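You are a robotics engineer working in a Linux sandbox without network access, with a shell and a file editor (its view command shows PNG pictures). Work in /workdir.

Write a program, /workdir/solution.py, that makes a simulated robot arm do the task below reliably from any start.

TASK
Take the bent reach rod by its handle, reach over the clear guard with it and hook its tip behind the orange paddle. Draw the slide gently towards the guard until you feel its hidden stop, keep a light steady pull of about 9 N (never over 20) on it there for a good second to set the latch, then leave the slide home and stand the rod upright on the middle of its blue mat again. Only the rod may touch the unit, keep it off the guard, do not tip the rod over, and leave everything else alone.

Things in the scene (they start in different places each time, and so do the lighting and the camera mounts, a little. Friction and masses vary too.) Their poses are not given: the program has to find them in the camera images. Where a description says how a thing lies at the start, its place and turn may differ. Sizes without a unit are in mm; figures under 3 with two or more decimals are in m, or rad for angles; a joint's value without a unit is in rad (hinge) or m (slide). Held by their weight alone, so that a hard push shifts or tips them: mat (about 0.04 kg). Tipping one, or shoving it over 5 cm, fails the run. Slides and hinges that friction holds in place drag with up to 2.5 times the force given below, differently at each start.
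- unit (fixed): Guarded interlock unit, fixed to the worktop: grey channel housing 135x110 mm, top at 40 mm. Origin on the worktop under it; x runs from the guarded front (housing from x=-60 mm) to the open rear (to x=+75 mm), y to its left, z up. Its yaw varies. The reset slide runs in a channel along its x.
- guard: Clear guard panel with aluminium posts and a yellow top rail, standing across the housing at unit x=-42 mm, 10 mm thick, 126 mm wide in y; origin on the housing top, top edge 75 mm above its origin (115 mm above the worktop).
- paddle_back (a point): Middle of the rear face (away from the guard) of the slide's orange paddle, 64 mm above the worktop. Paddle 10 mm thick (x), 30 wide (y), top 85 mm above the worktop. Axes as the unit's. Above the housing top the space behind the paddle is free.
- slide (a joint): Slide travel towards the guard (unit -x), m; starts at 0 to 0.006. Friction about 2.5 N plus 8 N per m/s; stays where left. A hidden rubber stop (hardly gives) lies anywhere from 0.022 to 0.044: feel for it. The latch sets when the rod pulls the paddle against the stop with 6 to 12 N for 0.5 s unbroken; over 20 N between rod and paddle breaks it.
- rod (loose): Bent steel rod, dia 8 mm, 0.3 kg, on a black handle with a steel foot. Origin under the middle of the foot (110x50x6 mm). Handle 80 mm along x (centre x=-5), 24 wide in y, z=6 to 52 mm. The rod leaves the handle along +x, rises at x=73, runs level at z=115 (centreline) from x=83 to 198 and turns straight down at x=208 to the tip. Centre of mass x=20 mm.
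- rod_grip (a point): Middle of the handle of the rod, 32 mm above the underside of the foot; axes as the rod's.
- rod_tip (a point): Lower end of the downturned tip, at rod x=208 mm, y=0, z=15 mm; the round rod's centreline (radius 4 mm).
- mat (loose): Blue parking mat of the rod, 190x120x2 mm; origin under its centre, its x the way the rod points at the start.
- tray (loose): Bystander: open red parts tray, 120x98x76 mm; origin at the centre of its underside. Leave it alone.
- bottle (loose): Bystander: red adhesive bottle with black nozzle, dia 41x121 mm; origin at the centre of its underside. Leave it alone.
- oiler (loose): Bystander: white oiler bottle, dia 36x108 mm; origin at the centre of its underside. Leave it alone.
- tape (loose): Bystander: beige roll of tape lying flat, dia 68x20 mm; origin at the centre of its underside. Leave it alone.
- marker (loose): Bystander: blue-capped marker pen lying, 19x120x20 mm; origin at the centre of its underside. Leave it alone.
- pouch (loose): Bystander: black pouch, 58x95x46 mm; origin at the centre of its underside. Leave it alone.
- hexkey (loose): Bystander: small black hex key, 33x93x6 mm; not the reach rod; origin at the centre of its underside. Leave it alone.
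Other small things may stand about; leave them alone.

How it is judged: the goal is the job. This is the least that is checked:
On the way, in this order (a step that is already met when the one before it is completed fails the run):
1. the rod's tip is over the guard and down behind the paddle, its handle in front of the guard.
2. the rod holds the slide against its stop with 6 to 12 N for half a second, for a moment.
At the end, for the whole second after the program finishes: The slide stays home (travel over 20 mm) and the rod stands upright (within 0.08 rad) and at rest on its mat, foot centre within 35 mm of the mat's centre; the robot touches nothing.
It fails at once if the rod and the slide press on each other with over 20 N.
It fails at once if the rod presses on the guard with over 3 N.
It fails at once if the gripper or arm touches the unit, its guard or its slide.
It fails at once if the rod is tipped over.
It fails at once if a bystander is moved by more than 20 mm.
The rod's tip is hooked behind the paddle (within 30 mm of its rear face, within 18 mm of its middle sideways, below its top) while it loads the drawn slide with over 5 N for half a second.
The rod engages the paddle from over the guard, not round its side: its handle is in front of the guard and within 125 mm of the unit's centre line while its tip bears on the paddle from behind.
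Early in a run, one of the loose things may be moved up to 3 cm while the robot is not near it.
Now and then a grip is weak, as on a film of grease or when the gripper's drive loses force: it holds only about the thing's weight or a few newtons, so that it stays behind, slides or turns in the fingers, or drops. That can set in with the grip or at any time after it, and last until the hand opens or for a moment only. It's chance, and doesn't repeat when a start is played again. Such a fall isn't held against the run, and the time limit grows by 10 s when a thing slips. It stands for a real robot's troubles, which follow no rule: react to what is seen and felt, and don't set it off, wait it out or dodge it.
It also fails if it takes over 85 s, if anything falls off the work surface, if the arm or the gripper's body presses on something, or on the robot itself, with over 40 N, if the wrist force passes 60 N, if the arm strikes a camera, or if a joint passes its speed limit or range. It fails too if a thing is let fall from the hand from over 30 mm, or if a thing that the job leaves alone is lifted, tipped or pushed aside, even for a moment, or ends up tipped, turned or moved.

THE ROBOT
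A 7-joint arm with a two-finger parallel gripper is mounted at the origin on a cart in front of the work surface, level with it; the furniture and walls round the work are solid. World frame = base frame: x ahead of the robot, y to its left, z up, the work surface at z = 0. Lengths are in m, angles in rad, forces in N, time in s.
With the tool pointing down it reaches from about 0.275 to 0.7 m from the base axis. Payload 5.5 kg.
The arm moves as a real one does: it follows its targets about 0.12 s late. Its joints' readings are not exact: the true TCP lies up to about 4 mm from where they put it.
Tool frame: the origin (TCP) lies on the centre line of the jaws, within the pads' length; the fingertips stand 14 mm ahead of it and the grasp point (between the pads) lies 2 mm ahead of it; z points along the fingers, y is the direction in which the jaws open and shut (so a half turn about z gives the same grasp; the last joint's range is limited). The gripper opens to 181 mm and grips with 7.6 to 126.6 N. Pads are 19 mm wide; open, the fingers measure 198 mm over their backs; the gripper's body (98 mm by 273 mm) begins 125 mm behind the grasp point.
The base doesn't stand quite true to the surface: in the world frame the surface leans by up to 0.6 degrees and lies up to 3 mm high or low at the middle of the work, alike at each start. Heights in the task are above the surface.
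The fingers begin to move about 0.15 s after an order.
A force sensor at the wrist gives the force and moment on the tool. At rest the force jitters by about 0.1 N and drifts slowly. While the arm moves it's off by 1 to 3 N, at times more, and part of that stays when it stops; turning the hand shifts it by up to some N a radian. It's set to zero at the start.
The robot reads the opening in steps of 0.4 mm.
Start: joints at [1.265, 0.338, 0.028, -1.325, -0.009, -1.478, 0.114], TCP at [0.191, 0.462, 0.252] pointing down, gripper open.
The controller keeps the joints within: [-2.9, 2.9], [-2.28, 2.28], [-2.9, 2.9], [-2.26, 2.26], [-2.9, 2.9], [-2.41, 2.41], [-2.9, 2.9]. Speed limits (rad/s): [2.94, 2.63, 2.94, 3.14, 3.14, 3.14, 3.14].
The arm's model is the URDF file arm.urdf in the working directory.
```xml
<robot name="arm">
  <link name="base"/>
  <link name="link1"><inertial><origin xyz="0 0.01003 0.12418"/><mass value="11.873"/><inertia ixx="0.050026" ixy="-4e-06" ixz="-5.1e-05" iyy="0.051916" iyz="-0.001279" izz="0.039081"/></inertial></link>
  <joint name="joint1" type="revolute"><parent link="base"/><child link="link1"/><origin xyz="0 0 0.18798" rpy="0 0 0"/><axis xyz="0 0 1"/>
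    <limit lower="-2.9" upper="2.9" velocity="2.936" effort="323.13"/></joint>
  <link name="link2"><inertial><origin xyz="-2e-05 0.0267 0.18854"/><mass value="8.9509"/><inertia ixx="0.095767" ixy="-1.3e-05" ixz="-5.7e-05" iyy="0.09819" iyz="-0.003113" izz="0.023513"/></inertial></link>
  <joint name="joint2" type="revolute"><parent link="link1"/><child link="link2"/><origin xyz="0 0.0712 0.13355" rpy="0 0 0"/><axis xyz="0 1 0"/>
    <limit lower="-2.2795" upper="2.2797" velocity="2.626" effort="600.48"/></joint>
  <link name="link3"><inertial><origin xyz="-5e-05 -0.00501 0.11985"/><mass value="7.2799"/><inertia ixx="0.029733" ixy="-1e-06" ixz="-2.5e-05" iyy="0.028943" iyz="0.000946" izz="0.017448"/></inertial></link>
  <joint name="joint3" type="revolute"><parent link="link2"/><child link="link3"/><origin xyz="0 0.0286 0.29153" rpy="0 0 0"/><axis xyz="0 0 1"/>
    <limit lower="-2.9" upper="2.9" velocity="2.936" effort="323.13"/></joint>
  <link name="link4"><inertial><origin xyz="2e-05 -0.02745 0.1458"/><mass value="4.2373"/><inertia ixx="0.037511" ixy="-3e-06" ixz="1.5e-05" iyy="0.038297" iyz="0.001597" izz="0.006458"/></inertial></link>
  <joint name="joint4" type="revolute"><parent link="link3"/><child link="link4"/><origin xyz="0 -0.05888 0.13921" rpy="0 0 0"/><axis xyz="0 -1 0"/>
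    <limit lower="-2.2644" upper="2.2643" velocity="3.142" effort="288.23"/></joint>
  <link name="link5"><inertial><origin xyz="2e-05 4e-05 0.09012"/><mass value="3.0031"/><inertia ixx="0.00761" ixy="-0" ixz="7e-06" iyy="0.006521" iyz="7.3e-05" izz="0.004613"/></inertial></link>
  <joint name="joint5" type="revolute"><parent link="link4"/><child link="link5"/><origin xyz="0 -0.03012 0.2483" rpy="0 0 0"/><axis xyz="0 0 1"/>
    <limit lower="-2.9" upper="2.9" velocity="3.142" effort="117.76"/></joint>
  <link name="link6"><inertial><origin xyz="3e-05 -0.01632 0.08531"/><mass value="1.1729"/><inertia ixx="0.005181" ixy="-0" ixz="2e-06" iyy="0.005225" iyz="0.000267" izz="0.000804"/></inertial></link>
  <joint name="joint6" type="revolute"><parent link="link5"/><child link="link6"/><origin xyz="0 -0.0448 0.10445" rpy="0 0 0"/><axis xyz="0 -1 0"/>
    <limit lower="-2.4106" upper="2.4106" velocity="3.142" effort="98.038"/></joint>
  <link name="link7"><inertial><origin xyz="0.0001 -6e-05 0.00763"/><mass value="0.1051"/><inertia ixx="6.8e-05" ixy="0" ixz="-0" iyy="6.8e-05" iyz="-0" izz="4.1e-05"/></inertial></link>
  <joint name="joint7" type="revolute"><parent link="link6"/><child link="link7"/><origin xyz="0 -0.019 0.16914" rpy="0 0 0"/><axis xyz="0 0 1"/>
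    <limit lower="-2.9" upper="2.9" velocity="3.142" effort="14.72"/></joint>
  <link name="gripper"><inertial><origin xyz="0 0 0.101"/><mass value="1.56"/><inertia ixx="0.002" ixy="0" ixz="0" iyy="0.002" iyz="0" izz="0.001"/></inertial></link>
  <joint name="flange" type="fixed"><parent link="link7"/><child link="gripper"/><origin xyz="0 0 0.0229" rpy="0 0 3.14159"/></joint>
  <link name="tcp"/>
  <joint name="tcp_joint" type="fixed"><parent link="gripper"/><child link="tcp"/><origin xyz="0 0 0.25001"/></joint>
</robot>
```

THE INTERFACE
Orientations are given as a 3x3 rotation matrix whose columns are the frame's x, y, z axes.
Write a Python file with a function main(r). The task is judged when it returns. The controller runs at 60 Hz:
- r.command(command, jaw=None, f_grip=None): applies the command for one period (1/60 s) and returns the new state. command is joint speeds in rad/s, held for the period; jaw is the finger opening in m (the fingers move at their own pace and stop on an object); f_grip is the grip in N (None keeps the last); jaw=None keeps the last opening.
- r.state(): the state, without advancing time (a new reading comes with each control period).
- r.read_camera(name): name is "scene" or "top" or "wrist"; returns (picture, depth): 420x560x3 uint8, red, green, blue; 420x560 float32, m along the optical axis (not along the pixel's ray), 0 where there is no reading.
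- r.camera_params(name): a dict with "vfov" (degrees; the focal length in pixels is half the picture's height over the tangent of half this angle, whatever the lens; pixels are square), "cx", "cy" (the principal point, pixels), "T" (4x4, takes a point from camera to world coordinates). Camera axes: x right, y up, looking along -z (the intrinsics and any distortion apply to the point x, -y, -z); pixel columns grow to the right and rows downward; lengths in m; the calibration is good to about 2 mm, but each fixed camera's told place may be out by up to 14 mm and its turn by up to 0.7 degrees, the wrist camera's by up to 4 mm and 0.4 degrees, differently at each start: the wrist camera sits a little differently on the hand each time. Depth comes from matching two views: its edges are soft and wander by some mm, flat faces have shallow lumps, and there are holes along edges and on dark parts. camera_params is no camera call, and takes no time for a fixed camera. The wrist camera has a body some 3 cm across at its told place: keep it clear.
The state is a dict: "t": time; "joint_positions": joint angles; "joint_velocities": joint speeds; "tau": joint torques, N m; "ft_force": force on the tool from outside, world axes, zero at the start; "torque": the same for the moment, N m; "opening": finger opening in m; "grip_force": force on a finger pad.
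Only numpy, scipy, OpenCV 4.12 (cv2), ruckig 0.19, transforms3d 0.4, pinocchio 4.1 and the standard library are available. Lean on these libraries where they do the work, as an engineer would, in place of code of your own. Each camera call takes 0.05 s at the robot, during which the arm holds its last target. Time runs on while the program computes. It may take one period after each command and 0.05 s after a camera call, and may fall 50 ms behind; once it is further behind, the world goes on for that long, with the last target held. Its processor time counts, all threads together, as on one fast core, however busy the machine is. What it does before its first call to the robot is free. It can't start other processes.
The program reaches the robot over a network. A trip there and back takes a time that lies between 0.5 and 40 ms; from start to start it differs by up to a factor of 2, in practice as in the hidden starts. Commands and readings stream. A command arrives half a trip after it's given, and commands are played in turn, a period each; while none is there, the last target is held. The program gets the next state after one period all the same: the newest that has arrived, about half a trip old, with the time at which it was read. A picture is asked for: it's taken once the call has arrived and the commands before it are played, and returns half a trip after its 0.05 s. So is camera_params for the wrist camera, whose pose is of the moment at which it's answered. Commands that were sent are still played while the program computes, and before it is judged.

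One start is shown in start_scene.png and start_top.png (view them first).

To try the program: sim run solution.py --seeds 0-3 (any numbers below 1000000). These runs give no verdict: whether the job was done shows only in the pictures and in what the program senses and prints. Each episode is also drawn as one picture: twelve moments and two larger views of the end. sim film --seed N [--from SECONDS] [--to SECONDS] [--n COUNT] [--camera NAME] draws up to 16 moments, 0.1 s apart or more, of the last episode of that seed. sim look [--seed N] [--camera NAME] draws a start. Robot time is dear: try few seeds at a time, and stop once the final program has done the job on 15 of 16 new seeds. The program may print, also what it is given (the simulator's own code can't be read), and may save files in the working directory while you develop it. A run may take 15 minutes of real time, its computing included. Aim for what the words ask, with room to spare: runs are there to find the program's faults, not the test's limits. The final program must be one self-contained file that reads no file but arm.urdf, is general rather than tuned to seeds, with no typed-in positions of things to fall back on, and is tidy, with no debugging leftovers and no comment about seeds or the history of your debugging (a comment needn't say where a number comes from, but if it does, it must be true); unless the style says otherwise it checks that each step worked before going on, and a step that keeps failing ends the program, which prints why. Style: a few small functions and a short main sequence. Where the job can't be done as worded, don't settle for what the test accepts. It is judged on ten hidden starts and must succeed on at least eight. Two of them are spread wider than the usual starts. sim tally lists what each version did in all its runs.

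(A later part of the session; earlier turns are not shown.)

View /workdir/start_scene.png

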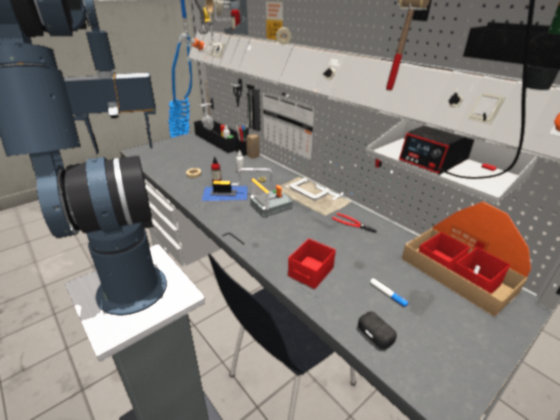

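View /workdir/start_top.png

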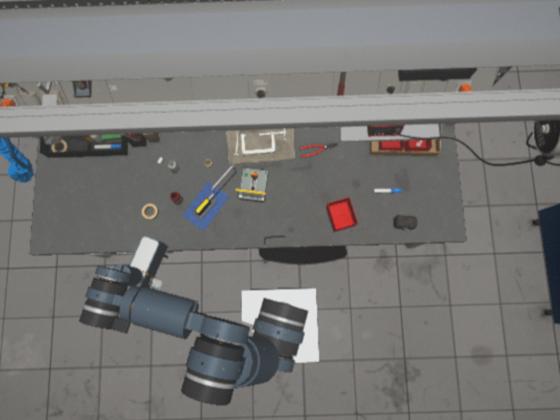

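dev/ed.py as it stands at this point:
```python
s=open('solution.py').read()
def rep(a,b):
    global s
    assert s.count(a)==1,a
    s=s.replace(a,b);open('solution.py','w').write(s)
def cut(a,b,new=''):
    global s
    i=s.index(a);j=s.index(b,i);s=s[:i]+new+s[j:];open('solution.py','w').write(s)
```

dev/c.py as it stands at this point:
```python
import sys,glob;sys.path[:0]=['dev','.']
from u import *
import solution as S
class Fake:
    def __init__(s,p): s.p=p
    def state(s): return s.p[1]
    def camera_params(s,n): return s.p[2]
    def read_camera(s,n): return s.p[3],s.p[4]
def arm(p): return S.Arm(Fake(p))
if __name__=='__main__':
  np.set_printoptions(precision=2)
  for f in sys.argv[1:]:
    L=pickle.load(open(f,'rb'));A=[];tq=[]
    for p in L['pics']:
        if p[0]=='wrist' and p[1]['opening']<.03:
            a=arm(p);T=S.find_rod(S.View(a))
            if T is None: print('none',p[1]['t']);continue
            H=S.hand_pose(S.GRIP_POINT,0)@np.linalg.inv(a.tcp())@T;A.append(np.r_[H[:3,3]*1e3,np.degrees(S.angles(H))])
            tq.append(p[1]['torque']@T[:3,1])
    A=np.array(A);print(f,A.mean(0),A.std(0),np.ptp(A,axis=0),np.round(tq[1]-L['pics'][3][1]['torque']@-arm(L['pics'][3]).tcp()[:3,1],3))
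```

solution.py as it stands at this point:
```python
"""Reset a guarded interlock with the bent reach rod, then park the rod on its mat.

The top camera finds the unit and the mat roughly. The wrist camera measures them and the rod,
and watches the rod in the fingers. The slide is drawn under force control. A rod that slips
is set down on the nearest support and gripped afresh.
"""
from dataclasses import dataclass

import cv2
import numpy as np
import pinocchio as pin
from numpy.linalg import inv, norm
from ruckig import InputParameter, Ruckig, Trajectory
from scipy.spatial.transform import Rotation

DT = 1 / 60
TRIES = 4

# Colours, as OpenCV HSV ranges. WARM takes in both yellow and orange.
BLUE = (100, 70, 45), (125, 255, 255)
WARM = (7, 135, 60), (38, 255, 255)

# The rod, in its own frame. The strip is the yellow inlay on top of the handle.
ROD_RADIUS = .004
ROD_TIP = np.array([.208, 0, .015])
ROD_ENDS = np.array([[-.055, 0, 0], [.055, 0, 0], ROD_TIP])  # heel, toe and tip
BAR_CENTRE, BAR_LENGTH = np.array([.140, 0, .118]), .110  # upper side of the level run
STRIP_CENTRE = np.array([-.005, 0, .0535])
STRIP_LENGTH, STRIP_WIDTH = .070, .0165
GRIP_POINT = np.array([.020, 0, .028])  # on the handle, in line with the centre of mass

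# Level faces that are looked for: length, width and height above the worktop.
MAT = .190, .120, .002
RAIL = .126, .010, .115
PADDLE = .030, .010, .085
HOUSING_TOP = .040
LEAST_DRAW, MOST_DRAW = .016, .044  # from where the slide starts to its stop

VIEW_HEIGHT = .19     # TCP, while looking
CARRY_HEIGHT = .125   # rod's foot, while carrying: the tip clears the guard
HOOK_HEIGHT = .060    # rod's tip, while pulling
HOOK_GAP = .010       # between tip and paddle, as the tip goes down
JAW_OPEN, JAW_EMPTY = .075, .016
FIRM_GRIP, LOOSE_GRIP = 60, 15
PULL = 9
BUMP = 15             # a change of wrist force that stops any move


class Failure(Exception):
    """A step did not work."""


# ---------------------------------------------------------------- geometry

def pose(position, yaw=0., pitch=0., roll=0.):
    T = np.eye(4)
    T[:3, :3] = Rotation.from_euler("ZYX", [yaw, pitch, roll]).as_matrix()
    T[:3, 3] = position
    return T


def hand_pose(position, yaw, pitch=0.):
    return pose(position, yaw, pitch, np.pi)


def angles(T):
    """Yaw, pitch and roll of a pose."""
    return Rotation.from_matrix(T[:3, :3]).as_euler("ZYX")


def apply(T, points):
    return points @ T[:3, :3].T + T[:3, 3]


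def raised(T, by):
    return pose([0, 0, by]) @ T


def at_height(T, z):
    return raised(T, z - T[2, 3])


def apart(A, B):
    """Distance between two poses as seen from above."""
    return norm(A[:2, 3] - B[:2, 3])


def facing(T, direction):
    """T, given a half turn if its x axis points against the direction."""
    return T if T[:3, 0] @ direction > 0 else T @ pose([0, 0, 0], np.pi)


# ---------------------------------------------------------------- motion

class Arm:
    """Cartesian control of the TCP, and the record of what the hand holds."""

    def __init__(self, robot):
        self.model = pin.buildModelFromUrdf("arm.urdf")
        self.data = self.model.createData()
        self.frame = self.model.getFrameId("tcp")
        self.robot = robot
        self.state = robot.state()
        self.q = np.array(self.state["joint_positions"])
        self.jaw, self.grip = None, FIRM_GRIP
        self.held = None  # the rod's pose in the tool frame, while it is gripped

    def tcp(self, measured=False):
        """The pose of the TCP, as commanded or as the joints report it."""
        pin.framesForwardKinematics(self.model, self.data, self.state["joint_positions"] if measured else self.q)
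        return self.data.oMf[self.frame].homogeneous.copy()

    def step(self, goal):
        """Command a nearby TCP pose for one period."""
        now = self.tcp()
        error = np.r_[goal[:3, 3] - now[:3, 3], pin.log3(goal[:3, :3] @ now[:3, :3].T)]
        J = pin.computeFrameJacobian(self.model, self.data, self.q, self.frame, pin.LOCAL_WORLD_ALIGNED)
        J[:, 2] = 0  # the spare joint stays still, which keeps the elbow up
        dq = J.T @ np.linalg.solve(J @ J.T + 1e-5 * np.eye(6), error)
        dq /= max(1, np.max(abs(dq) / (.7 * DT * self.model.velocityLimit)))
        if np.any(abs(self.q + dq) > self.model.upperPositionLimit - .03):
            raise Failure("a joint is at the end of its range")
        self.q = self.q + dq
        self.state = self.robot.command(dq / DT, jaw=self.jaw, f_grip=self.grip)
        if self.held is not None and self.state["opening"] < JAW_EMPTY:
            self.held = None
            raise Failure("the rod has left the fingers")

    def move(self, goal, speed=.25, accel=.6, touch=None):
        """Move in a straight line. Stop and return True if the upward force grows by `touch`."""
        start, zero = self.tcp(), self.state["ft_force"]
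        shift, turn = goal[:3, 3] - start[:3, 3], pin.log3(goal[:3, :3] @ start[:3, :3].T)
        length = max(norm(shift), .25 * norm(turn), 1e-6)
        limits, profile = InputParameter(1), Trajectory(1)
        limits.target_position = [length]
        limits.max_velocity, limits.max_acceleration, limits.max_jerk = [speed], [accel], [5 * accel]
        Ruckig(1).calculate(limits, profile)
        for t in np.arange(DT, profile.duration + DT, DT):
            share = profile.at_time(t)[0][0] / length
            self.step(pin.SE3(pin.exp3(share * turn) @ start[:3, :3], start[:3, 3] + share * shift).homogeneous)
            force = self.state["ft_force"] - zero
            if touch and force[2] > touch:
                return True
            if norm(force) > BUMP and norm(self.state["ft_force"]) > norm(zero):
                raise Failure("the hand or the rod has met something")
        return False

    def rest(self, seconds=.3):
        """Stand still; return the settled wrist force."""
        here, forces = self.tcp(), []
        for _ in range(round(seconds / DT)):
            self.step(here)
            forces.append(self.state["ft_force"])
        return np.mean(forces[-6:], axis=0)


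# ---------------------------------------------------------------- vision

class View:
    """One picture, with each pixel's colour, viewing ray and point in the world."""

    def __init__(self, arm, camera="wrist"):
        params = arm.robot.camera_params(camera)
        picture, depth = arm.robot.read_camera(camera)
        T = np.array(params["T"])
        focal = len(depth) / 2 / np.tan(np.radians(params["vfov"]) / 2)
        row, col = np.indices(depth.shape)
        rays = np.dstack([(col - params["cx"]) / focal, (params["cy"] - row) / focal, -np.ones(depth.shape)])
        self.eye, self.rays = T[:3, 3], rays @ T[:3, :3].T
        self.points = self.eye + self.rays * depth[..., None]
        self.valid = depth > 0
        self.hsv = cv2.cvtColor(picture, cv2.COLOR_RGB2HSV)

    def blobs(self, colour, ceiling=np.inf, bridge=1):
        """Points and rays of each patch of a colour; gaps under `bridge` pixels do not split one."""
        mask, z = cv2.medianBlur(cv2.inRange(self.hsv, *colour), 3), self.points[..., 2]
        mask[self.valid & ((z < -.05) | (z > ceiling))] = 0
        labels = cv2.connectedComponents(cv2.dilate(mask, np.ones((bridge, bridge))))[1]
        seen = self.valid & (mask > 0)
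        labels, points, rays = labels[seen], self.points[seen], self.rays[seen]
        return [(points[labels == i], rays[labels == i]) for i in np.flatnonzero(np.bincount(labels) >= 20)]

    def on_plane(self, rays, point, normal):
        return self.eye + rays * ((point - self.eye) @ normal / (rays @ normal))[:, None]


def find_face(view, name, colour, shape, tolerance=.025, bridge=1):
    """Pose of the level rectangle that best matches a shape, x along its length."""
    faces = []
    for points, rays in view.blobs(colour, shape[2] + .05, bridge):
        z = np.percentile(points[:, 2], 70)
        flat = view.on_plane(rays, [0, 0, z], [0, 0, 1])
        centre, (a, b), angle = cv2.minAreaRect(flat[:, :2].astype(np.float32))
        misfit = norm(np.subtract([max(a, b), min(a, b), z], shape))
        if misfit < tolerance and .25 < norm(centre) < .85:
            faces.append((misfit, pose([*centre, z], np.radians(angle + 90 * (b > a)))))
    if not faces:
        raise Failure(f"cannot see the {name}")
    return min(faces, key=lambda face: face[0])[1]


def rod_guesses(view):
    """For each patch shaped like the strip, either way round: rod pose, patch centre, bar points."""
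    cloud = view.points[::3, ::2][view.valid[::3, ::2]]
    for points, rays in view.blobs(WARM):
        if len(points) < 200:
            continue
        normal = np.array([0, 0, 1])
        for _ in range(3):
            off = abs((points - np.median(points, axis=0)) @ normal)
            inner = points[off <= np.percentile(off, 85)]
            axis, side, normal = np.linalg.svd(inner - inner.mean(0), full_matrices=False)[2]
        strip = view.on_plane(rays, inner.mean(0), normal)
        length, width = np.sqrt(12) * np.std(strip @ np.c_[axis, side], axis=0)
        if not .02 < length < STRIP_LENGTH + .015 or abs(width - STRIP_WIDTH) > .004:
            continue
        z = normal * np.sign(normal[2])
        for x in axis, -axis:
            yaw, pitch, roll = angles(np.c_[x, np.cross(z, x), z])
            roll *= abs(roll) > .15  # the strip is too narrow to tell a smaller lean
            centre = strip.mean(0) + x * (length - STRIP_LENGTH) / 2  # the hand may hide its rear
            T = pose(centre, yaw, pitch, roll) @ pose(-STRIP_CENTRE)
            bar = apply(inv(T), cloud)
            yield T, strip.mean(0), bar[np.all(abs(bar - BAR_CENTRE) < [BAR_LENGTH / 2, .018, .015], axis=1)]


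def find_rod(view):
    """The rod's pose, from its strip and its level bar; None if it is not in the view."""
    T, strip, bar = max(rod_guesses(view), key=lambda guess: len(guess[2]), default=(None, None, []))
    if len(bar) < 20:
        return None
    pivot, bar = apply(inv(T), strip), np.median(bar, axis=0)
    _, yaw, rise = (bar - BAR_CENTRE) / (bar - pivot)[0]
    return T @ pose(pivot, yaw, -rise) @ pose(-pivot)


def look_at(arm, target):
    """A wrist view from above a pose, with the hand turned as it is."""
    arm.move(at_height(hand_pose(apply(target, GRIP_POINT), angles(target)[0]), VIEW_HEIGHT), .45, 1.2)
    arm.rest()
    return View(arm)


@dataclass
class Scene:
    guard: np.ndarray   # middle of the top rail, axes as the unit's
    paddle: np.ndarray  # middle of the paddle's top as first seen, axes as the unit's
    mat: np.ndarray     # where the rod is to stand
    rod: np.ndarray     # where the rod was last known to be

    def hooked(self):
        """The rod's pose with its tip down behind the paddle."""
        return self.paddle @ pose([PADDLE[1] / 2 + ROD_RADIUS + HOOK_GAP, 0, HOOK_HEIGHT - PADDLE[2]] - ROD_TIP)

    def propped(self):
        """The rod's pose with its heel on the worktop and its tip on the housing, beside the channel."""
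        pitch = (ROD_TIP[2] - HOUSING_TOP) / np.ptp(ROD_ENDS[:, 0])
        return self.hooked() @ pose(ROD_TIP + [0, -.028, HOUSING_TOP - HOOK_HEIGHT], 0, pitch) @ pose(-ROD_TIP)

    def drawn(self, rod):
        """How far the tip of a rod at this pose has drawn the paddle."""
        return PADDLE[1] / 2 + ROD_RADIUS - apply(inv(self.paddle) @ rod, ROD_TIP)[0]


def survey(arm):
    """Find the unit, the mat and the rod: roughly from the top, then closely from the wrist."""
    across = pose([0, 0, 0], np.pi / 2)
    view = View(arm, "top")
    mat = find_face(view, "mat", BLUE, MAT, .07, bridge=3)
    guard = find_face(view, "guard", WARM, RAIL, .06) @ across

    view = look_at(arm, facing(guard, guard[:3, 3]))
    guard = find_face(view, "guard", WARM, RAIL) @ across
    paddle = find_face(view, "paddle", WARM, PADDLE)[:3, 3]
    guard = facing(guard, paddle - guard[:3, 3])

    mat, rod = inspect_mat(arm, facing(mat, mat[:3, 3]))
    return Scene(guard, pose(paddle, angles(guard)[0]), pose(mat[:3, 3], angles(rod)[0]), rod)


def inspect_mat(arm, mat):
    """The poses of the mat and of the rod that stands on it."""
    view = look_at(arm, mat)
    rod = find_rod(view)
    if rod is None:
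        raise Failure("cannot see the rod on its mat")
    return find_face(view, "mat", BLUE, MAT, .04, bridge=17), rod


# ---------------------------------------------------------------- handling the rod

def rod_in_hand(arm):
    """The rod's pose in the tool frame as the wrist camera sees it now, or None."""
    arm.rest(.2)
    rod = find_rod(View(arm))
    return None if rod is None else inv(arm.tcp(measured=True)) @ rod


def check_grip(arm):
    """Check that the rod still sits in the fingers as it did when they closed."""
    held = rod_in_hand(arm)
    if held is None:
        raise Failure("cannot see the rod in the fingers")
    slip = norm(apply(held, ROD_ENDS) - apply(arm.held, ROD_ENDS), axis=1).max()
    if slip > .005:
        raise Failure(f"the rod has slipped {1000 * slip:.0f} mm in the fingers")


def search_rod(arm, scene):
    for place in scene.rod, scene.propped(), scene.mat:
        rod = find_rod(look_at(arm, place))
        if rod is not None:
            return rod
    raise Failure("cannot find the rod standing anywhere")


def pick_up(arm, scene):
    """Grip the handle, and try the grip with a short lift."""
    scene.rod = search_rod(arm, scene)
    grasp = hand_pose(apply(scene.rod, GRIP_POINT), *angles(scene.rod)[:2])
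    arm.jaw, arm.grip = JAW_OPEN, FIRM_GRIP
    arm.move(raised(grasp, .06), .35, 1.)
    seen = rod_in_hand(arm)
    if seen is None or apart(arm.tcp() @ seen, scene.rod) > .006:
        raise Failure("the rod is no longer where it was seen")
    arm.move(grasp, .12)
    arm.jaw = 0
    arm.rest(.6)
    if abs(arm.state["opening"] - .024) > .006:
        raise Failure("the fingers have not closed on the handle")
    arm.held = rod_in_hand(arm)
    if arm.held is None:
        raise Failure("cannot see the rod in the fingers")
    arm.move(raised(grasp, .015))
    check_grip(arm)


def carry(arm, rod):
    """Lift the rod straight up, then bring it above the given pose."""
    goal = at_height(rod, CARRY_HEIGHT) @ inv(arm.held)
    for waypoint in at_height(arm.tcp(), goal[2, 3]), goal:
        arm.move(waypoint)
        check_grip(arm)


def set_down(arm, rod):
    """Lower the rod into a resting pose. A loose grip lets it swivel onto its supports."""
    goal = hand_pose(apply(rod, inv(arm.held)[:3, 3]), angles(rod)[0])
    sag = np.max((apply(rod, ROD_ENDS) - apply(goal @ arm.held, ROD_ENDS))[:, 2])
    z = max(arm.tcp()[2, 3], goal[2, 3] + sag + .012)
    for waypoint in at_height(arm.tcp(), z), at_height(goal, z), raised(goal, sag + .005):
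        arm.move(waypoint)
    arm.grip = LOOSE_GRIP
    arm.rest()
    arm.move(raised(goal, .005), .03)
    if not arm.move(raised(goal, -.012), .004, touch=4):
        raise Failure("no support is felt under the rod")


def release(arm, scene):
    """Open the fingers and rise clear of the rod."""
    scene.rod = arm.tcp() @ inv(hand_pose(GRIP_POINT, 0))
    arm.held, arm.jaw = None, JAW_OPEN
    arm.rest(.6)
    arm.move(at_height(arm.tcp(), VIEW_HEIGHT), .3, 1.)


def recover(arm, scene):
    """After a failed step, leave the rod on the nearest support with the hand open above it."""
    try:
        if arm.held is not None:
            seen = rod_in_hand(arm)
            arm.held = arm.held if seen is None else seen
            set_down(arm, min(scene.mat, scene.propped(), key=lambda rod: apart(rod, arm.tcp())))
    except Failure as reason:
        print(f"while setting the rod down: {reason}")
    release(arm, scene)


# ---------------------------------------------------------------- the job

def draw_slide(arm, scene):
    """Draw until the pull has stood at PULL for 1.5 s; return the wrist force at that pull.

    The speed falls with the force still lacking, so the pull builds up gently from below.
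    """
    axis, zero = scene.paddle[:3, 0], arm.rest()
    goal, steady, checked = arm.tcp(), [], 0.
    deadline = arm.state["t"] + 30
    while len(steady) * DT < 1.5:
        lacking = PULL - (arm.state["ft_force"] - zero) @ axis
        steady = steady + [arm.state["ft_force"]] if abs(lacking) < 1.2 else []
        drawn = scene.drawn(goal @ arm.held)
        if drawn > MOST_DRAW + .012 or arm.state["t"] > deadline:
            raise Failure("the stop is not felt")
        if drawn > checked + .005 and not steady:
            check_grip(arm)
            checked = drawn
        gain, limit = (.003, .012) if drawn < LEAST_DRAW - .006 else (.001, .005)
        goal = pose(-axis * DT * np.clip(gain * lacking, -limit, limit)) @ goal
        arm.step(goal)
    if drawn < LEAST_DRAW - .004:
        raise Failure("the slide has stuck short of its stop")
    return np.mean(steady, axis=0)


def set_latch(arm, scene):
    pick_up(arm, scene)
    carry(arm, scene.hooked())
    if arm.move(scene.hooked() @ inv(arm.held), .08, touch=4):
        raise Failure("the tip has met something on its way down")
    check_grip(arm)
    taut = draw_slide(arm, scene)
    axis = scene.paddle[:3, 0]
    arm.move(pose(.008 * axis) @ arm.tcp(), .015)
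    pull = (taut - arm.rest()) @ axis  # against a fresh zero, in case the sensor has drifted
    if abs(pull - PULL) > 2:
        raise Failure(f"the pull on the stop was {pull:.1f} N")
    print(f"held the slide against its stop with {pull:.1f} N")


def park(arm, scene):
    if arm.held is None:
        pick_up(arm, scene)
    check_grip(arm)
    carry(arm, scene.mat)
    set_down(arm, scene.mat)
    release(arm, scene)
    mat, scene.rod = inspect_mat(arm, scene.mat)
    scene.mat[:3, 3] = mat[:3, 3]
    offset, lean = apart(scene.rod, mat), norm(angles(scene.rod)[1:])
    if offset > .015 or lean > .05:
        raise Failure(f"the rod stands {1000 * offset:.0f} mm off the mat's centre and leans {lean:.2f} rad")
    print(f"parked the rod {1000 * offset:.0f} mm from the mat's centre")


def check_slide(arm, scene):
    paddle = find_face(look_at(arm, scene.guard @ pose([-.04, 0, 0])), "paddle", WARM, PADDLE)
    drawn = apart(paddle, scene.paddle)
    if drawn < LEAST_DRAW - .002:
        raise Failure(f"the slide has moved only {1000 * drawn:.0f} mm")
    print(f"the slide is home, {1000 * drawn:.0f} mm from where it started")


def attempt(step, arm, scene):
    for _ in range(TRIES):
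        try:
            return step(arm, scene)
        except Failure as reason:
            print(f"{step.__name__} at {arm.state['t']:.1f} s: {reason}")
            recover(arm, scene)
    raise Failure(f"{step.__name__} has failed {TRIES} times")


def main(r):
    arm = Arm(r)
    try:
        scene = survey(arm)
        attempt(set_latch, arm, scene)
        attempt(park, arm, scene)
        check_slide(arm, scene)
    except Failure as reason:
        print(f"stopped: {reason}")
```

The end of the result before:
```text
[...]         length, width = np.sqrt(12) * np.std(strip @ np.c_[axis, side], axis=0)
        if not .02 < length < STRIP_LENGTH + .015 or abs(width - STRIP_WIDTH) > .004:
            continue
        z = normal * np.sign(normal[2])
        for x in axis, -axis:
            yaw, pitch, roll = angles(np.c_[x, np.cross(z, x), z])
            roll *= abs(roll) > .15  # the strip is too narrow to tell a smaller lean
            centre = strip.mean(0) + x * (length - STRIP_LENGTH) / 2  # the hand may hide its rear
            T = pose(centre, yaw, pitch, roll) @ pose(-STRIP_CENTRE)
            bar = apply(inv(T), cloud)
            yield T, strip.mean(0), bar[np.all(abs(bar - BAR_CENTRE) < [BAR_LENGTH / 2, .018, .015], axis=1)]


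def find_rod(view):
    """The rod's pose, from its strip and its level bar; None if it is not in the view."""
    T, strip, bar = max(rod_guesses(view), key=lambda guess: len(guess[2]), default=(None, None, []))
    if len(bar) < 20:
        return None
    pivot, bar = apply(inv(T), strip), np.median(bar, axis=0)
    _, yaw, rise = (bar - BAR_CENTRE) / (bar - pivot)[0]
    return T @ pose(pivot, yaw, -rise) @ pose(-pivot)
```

```bash
cd /workdir; PYTHONPATH=dev python3 - <<'E'
from ed import *
rep('is set down on the nearest support and gripped afresh.','is put back on its mat and gripped afresh.')
rep('TRIES = 4','TRIES = 5')
rep('np.array([.020, 0, .028])  # on the handle, in line with the centre of mass','np.array([.024, 0, .028])  # on the handle, near the centre of mass')
rep('HOUSING_TOP = .040\n','')
rep('ROD_RADIUS = .004\n','ROD_RADIUS, HANDLE_WIDTH = .004, .024\n')
rep('arm.state["opening"] - .024)','arm.state["opening"] - HANDLE_WIDTH)')
rep('speed=.25, accel=.6','speed=.25, accel=.45')
rep('rod pose, patch centre, bar points.','rod pose, patch length, bar points.')
cut('        z = normal * np.sign','def look_at','''        for x in axis, -axis:
            centre = strip.mean(0) + x * (length - STRIP_LENGTH) / 2  # the hand may hide its rear
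            T = pose(centre, np.arctan2(x[1], x[0]), -np.arcsin(x[2])) @ pose(-STRIP_CENTRE)
            bar = apply(inv(T), cloud)
            yield T, length, bar[np.all(abs(bar - BAR_CENTRE) < [BAR_LENGTH / 2, .025, .015], axis=1)]


def find_rod(view):
    """The rod's pose, from its strip and its level bar; None if it is not in the view."""
    T, length, bar = max(rod_guesses(view), key=lambda guess: len(guess[2]), default=(None, 0, []))
    if len(bar) < 20:
        return None
    pivot = STRIP_CENTRE + [(STRIP_LENGTH - length) / 2, 0, 0]
    middle = np.percentile(bar[:, 1], 50, method="nearest")
    x, y, z = np.median(bar[abs(bar[:, 1] - middle) < .007], axis=0) - pivot
    # A whole strip gives the heading, and a bar to its side then means a lean. Part of one does not.
    yaw, roll = (0, -np.arctan2(y, z)) if length > .9 * STRIP_LENGTH else (y / x, 0)
    pitch = (BAR_CENTRE[2] - pivot[2] - z / np.cos(roll)) / x
    return T @ pose(pivot, yaw, pitch, roll) @ pose(-pivot)


''')
cut('    def propped','    def drawn')
cut('def rod_in_hand','def check_grip','''def rod_in_hand(arm):
    """The rod's pose in the tool frame as the wrist camera sees it now, or None."""
    for _ in range(2):
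        arm.rest(.2)
        rod = find_rod(View(arm))
        if rod is not None:
            return inv(arm.tcp(measured=True)) @ rod
    return None


''')
cut('def search_rod','def pick_up','''def track_rod(arm):
    """Take note of how the rod hangs in the fingers now; return the height of its lowest end."""
    held = rod_in_hand(arm)
    if held is not None:
        if inv(held)[2, 3] > STRIP_CENTRE[2] + .014:  # the fingertips are above the handle
            arm.held = None
            raise Failure("the rod has left the fingers")
        arm.held = held
    return apply(arm.tcp() @ arm.held, ROD_ENDS)[:, 2].min()


def search_rod(arm, scene):
    for place in scene.rod, scene.hooked(), scene.mat:
        rod = find_rod(look_at(arm, place))
        if rod is not None:
            return rod
    raise Failure("cannot find the rod standing anywhere")


''')
rep('''    arm.move(grasp, .12)
    arm.jaw = 0''','''    arm.move(grasp, .12)
    arm.rest(.1)
    arm.jaw = 0''')
cut('def carry','def release','''def set_down(arm, rod):
    """Lower the rod from above into a pose. A loose grip lets a rod that hangs askew settle flat."""
    goal = hand_pose(apply(rod, inv(arm.held)[:3, 3]), angles(rod)[0])
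    sag = rod[2, 3] - apply(goal @ arm.held, ROD_ENDS)[:, 2].min()
    arm.move(raised(goal, sag + .005))
    arm.grip = LOOSE_GRIP
    arm.rest()
    arm.move(raised(goal, .005), .03)
    if not arm.move(raised(goal, -.007), .004, touch=3) and track_rod(arm) > rod[2, 3] + .003:
        raise Failure("the rod has not come down on the mat")


def put_back(arm, scene):
    """Take the rod to the middle of its mat, clear of everything however it hangs."""
    if apart(arm.tcp() @ arm.held, scene.mat) > .03:
        for _ in range(3):
            lift = CARRY_HEIGHT - track_rod(arm)
            if lift < .003:
                break
            arm.move(raised(arm.tcp(), lift) @ pose([.004, 0, 0]))  # forwards too, off the paddle
        arm.move(at_height(scene.mat @ hand_pose(GRIP_POINT, 0), arm.tcp()[2, 3]))
        track_rod(arm)
    set_down(arm, scene.mat)


''')
cut('def recover','# ---------------------------------------------------------------- the job','''def recover(arm, scene):
    """Empty the hand after a failed step. A rod that is off the ground goes back to its mat first."""
    ground = scene.mat[2, 3] + .003 + .02 * apart(arm.tcp(), scene.mat)  # the worktop may lean
    if arm.held is not None and track_rod(arm) > ground:
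        put_back(arm, scene)
    release(arm, scene)


''')
rep('def draw_slide','''def hook_paddle(arm, scene):
    """Lift the rod, carry it over the guard and lower its tip behind the paddle."""
    above = at_height(scene.hooked(), CARRY_HEIGHT) @ inv(arm.held)
    for waypoint in at_height(arm.tcp(), above[2, 3]), above:
        arm.move(waypoint)
        check_grip(arm)
    if arm.move(scene.hooked() @ inv(arm.held), .08, touch=5):
        raise Failure("the tip has met something on its way down")
    check_grip(arm)


def draw_slide''')
rep('if abs(lacking) < 1.2 else','if -1.3 < lacking < .7 else')
cut('    carry(arm, scene.hooked())','    taut = ','    hook_paddle(arm, scene)\n')
cut('def park','def check_slide','''def is_parked(rod, mat):
    return apart(rod, mat) < .012 and norm(angles(rod)[1:]) < .06


def park(arm, scene):
    if arm.held is None and not is_parked(search_rod(arm, scene), scene.mat):
        pick_up(arm, scene)
    if arm.held is not None:
        put_back(arm, scene)
        release(arm, scene)
    mat, scene.rod = inspect_mat(arm, scene.mat)
    scene.mat[:3, 3] = mat[:3, 3]
    if not is_parked(scene.rod, mat):
        raise Failure("the rod is not upright on the middle of its mat")
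    print(f"the rod stands upright, {1000 * apart(scene.rod, mat):.0f} mm from the mat's centre")


''')
cut('def attempt','def main','''def attempt(step, arm, scene):
    """Run a step; each time it fails, empty the hand and start it again."""
    for _ in range(TRIES):
        try:
            return step(arm, scene)
        except Failure as reason:
            print(f"{step.__name__} at {arm.state['t']:.1f} s: {reason}")
        if step is not recover:
            attempt(recover, arm, scene)
    raise Failure(f"{step.__name__} has failed {TRIES} times")


''')
E
python3 - <<'E'
import sys,glob;sys.path[:0]=['dev','.']
from c import *
np.set_printoptions(precision=2)
for f in sorted(glob.glob('dev/log_1*.pkl')):
    L=pickle.load(open(f,'rb'));o=[];A=[]
    for i,p in enumerate(L['pics'][2:-1]):
        a=arm(p);T=S.find_rod(S.View(a))
        if T is None:o.append('NONE%.1f'%p[1]['t'])
        elif p[1]['opening']>.05:o.append('%.1f/%.1f'%tuple(np.degrees(S.angles(T)[1:])))
        else: H=S.hand_pose(S.GRIP_POINT,0)@np.linalg.inv(a.tcp())@T;A.append(np.r_[H[:3,3]*1e3,np.degrees(S.angles(H))])
    print(f,*o,np.std(A,0))
E
```

```text
dev/log_102765.pkl -0.6/1.2 -0.6/2.2 -0.7/1.0 -0.5/-0.2 [0.08 0.1  0.06 0.04 0.03 0.04]
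dev/log_104734.pkl -0.3/0.7 -0.5/0.3 -0.5/1.0 -0.5/-0.5 [0.17 0.07 0.08 0.07 0.06 0.07]
dev/log_104775.pkl -0.7/1.1 -0.8/1.8 -0.8/0.4 -2.0/1.5 -2.0/1.1 NONE19.3 -5.3/-9.5 -5.4/-7.6 -6.1/1.4 -6.2/1.9 NONE45.1 [ 2.01  2.25 37.31  1.55  2.99  0.23]
dev/log_106037.pkl -0.3/0.4 -0.3/0.5 -0.4/0.6 -0.4/0.6 [0.1  0.06 0.06 0.06 0.05 0.02]
dev/log_106378.pkl -0.6/0.7 -0.8/1.5 -0.8/1.0 -0.8/1.7 [0.09 0.08 0.08 0.08 0.05 0.05]
dev/log_108686.pkl -0.5/-0.3 -0.5/1.0 -0.6/1.0 -0.5/-0.1 -0.6/0.9 -0.5/-0.0 [0.26 0.1  0.85 0.07 0.5  0.05]
dev/log_110233.pkl -0.4/2.4 -0.3/0.6 -0.4/0.2 -0.4/0.5 [0.13 0.04 0.06 0.04 0.09 0.03]
dev/log_119208.pkl -0.6/-0.0 -0.7/0.9 -0.7/0.5 -5.9/0.3 -6.0/1.5 -0.7/1.4 [0.34 0.1  0.07 0.07 0.08 0.04]
dev/log_124772.pkl -0.3/0.3 -0.2/-0.6 -0.3/1.0 -0.2/-0.2 [0.11 0.11 0.05 0.05 0.05 0.03]
dev/log_129334.pkl -0.6/1.2 -0.5/1.2 -0.6/0.9 -0.5/1.5 [0.09 0.12 0.07 0.04 0.05 0.04]
dev/log_129767.pkl -0.9/0.5 -0.9/0.9 -1.0/1.0 -1.9/0.2 -2.0/0.7 -1.9/1.0 -2.0/0.8 -0.9/0.6 [1.81 1.65 9.94 0.56 0.37 0.16]
dev/log_132838.pkl -0.0/-0.7 -0.2/1.4 -0.2/0.9 -0.2/0.4 [0.08 0.11 0.06 0.03 0.04 0.05]
```

```bash
cd /workdir; python3 - <<'E'
import sys,glob;sys.path[:0]=['dev','.']
from c import *
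L=pickle.load(open('dev/log_104775.pkl','rb'))
for p in L['pics']:
    if min(abs(p[1]['t']-t) for t in(19.3,19.6,45.1))<.06:
        v=S.View(arm(p));print(p[1]['t'])
        for points,rays in v.blobs(S.WARM):
            normal=np.array([0,0,1])
            for _ in range(3):
                off = abs((points - np.median(points, axis=0)) @ normal)
                inner = points[off <= np.percentile(off, 85)]
                axis, side, normal = np.linalg.svd(inner - inner.mean(0), full_matrices=False)[2]
            strip = v.on_plane(rays, inner.mean(0), normal)
            print('  ',len(points),points.mean(0),normal,np.sqrt(12) * np.std(strip @ np.c_[axis, side], axis=0),np.percentile(points[:,2],[0,5,50,95,100]))
        print([(g[1],len(g[2])) for g in S.rod_guesses(v)],v.valid.mean())
E
```

```text
19.3333
   508 [0.6    0.0814 0.0677] [0.9848 0.1735 0.0121] [0.0353 0.0288] [0.0491 0.052  0.0677 0.0825 0.0843]
   1695 [0.519  0.0923 0.118 ] [ 0.0292 -0.0045  0.9996] [0.0741 0.0094] [0.0777 0.1062 0.1196 0.1211 0.1432]
   803 [0.5305 0.0224 0.1174] [ 0.0362 -0.0316  0.9988] [0.0346 0.0097] [0.0753 0.0982 0.119  0.1208 0.1969]
   2418 [0.4306 0.0517 0.1808] [ 0.0045 -0.0038  1.    ] [0.0427 0.0228] [0.1478 0.1766 0.1781 0.2028 0.2762]
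[] 0.9795068027210885
19.6167
   506 [0.5999 0.0813 0.068 ] [0.9876 0.1565 0.0124] [0.035  0.0287] [0.0482 0.0517 0.0686 0.0824 0.0843]
   1722 [0.519  0.0919 0.1177] [-0.0112 -0.0105  0.9999] [0.073  0.0097] [0.0407 0.1026 0.1196 0.1211 0.1522]
   766 [0.5304 0.0224 0.1174] [ 0.0479 -0.0233  0.9986] [0.0338 0.0094] [0.0798 0.1053 0.1189 0.1205 0.1619]
   2141 [0.4298 0.053  0.1793] [ 0.0095 -0.0249  0.9996] [0.045  0.0158] [0.1748 0.1767 0.178  0.183  0.2764]
   273 [0.437  0.0416 0.1928] [ 0.2013 -0.9795  0.0033] [0.0457 0.0114] [0.1523 0.174  0.1951 0.2112 0.2144]
[(np.float64(0.04496437494963488), 0), (np.float64(0.04496437494963488), 551)] 0.9782142857142857
45.0833
   511 [0.6001 0.0812 0.0672] [0.9871 0.1599 0.0118] [0.0356 0.0291] [0.0483 0.0514 0.0673 0.0822 0.0853]
   1729 [0.5189 0.0922 0.1179] [ 0.0232 -0.0074  0.9997] [0.0733 0.0097] [0.0465 0.1047 0.1197 0.1212 0.1527]
   751 [0.5305 0.0229 0.1164] [ 0.0071 -0.0251  0.9997] [0.0357 0.0091] [0.0681 0.0992 0.119  0.1205 0.1325]
   2515 [0.4313 0.052  0.1828] [ 0.0254 -0.014   0.9996] [0.041  0.0252] [0.1607 0.177  0.1788 0.2116 0.2832]
[] 0.9785671768707483
```

```bash
cd /workdir; PYTHONPATH=dev python3 - <<'E'
from ed import *
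rep('np.percentile(off, 85)]','np.percentile(off, 70)]')
rep('''        strip = view.on_plane(rays, inner.mean(0), normal)
''','''        in_plane = abs((points - inner.mean(0)) @ normal) < .005  # not the strip's glow on the pads
        if in_plane.mean() < .5:
            continue
        strip = view.on_plane(rays[in_plane], inner.mean(0), normal)
''')
rep('norm(angles(rod)[1:]) < .06','norm(angles(rod)[1:]) < .075')
E
cat > dev/chk.py <<'E'
import sys,glob;sys.path[:0]=['dev','.']
from c import *
np.set_printoptions(precision=1)
gains=[(1,1,1),(.7,.7,.7),(1.3,1.3,1.3),(1.1,1,.85),(.88,1,1.12)]
res={g:[0,0,0.,0.] for g in gains}
for f in sorted(glob.glob('dev/log_1*.pkl')):
    L=pickle.load(open(f,'rb'));n=len(L['pics'])
    for i,p in enumerate(L['pics'][:-1]):
        ref=None
        for g in gains:
            v=S.View(arm((*p[:3],np.clip(p[3]*np.array(g),0,255).astype('u1'),p[4])));o=[]
            try:
                if i==0:o=[S.find_face(v,'mat',S.BLUE,S.MAT,.07,3),S.find_face(v,'guard',S.WARM,S.RAIL,.06)]
                if i==1:o=[S.find_face(v,'guard',S.WARM,S.RAIL),S.find_face(v,'paddle',S.WARM,S.PADDLE)]
                if i==2:o=[S.find_face(v,'mat',S.BLUE,S.MAT,.04,17)]
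                o=[T[:3,3] for T in o]
                if i>=2:
                    T=S.find_rod(v)
                    if T is None: raise S.Failure('rod')
                    o+=list(S.apply(T,S.ROD_ENDS))
                o=np.array(o)
                if ref is None:ref=o
                e=np.linalg.norm(o-ref,axis=1).max()*1e3;k=2+(i>0);res[g][k]=max(res[g][k],round(float(e),1));res[g][0]+=1
                if e>3 and i>0:print(f,i,g,e)
            except S.Failure as e: res[g][1]+=1;print(f,i,g,e)
for g in gains:print(g,'ok, missed, worst top mm, worst wrist mm',res[g])
E
OMP_NUM_THREADS=1 python3 dev/chk.py
```

```text
dev/log_104775.pkl 2 (0.88, 1, 1.12) 14.263021575360343
dev/log_104775.pkl 18 (1.1, 1, 0.85) rod
dev/log_104775.pkl 26 (1.1, 1, 0.85) rod
dev/log_106037.pkl 2 (0.88, 1, 1.12) cannot see the mat
dev/log_106378.pkl 2 (0.88, 1, 1.12) cannot see the mat
dev/log_108686.pkl 0 (0.88, 1, 1.12) cannot see the guard
dev/log_108686.pkl 2 (0.88, 1, 1.12) cannot see the mat
dev/log_110233.pkl 0 (0.88, 1, 1.12) cannot see the guard
dev/log_110233.pkl 2 (0.88, 1, 1.12) cannot see the mat
dev/log_129334.pkl 0 (0.88, 1, 1.12) cannot see the guard
dev/log_129767.pkl 2 (0.88, 1, 1.12) cannot see the mat
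(1, 1, 1) ok, missed, worst top mm, worst wrist mm [282, 0, 0.0, 0.0]
(0.7, 0.7, 0.7) ok, missed, worst top mm, worst wrist mm [282, 0, 0.8, 3.0]
(1.3, 1.3, 1.3) ok, missed, worst top mm, worst wrist mm [282, 0, 0.6, 1.0]
(1.1, 1, 0.85) ok, missed, worst top mm, worst wrist mm [280, 2, 3.1, 2.6]
(0.88, 1, 1.12) ok, missed, worst top mm, worst wrist mm [274, 8, 12.6, 14.3]
```

```bash
cd /workdir; PYTHONPATH=dev python3 - <<'E'
from ed import *
rep('''        self.hsv = cv2''','''        worktop = picture[self.valid & (abs(self.points[..., 2]) < .03)][::10]
        if len(worktop):  # it is grey, so it gives the white balance
            grey = np.median(worktop, axis=0) + 1
            picture = cv2.transform(picture, np.diag(grey.mean() / grey))
        self.hsv = cv2''')
E
OMP_NUM_THREADS=1 python3 dev/chk.py
python3 - <<'E'
s=open('dev/rec.py').read()
s=s[:s.index('    out = []')]+'''    print('grip dips', [(round(b['t'],1),round(b['grip_force'])) for a,b in zip(log['s'],log['s'][1:]) if a['grip_force']>56>b['grip_force']])
'''
open('dev/rec.py','w').write(s)
E
cat solution.py dev/rec.py - > dev/tA.py <<'E'
_cg, _n = check_grip, [0]
def check_grip(arm):
    _n[0] += 1
    if _n[0] == 7: raise Failure('injected')
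    _cg(arm)
E
sim run dev/tA.py --seeds 14
cat solution.py dev/rec.py - > dev/tC.py <<E
def inject(s, jaw, grip): return (.026 if 10.7 < s['t'] < 11.2 else jaw), grip
E
sim run dev/tC.py --seeds 15-16
```

```text
(1, 1, 1) ok, missed, worst top mm, worst wrist mm [282, 0, 0.0, 0.0]
(0.7, 0.7, 0.7) ok, missed, worst top mm, worst wrist mm [282, 0, 0.7, 2.7]
(1.3, 1.3, 1.3) ok, missed, worst top mm, worst wrist mm [282, 0, 0.7, 1.2]
(1.1, 1, 0.85) ok, missed, worst top mm, worst wrist mm [282, 0, 1.9, 0.8]
(0.88, 1, 1.12) ok, missed, worst top mm, worst wrist mm [282, 0, 1.9, 0.4]
seed 14: ran (57.64 s, 0.12 s of it while the program computed)
  peaks (forces smoothed over 0.04 s; joint_speed as a share of its limit): {'wrist_N': 10.02, 'joint_speed': 0.34}
  printed:
    set_latch at 17.1 s: injected
    held the slide against its stop with 9.1 N
    the rod stands upright, 2 mm from the mat's centre
    the slide is home, 29 mm from where it started
    in-hand shift 8:0.4 10:0.3 12:0.2 13:0.2 15:0.3 16:0.6 17:0.3 18:0.3 19:0.2 21:0.2 30:0.1 32:0.2 34:0.3 35:0.3 37:0.1 38:0.2 39:0.2 41:0.4 42:0.4 46:0.3 47:0.8 49:0.8
    dev/log_104775.pkl
    grip dips [(22.4, 15), (50.5, 15)]
seed 14 drawn, picture: /workdir/pics/film_20_14.png
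1 run
seed 15: ran (55.94 s, 0.11 s of it while the program computed)
  peaks (forces smoothed over 0.04 s; joint_speed as a share of its limit): {'wrist_N': 9.8, 'joint_speed': 0.45}
  printed:
    set_latch at 11.5 s: the rod has left the fingers
    set_latch at 18.1 s: the rod is no longer where it was seen
    held the slide against its stop with 9.4 N
    the rod stands upright, 2 mm from the mat's centre
    the slide is home, 30 mm from where it started
    in-hand shift 9:0.3 10:0.2 24:0.3 26:0.4 28:0.5 30:0.5 32:0.8 32:0.8 34:0.7 35:0.7 37:0.8 41:0.4 42:0.3 45:0.4 50:6.7
    dev/log_114094.pkl
    grip dips [(10.9, 0), (46.4, 15)]
seed 16: ran (47.34 s, 0.14 s of it while the program computed)
  peaks (forces smoothed over 0.04 s; joint_speed as a share of its limit): {'wrist_N': 10.27, 'joint_speed': 0.4}
  printed:
    set_latch at 9.0 s: the rod has slipped 33 mm in the fingers
    held the slide against its stop with 8.9 N
    the rod stands upright, 1 mm from the mat's centre
    the slide is home, 31 mm from where it started
    in-hand shift 9:32.6 9:32.6 16:0.1 17:0.3 19:0.4 21:0.2 23:1.0 24:1.0 26:0.7 28:0.9 30:0.8 32:1.0 35:0.2 36:0.1 39:0.3
    dev/log_97568.pkl
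    grip dips [(8.0, 53), (39.9, 15)]
seed 15 drawn, picture: /workdir/pics/film_22_15.png
seed 16 drawn, picture: /workdir/pics/film_22_16.png
2 run
```

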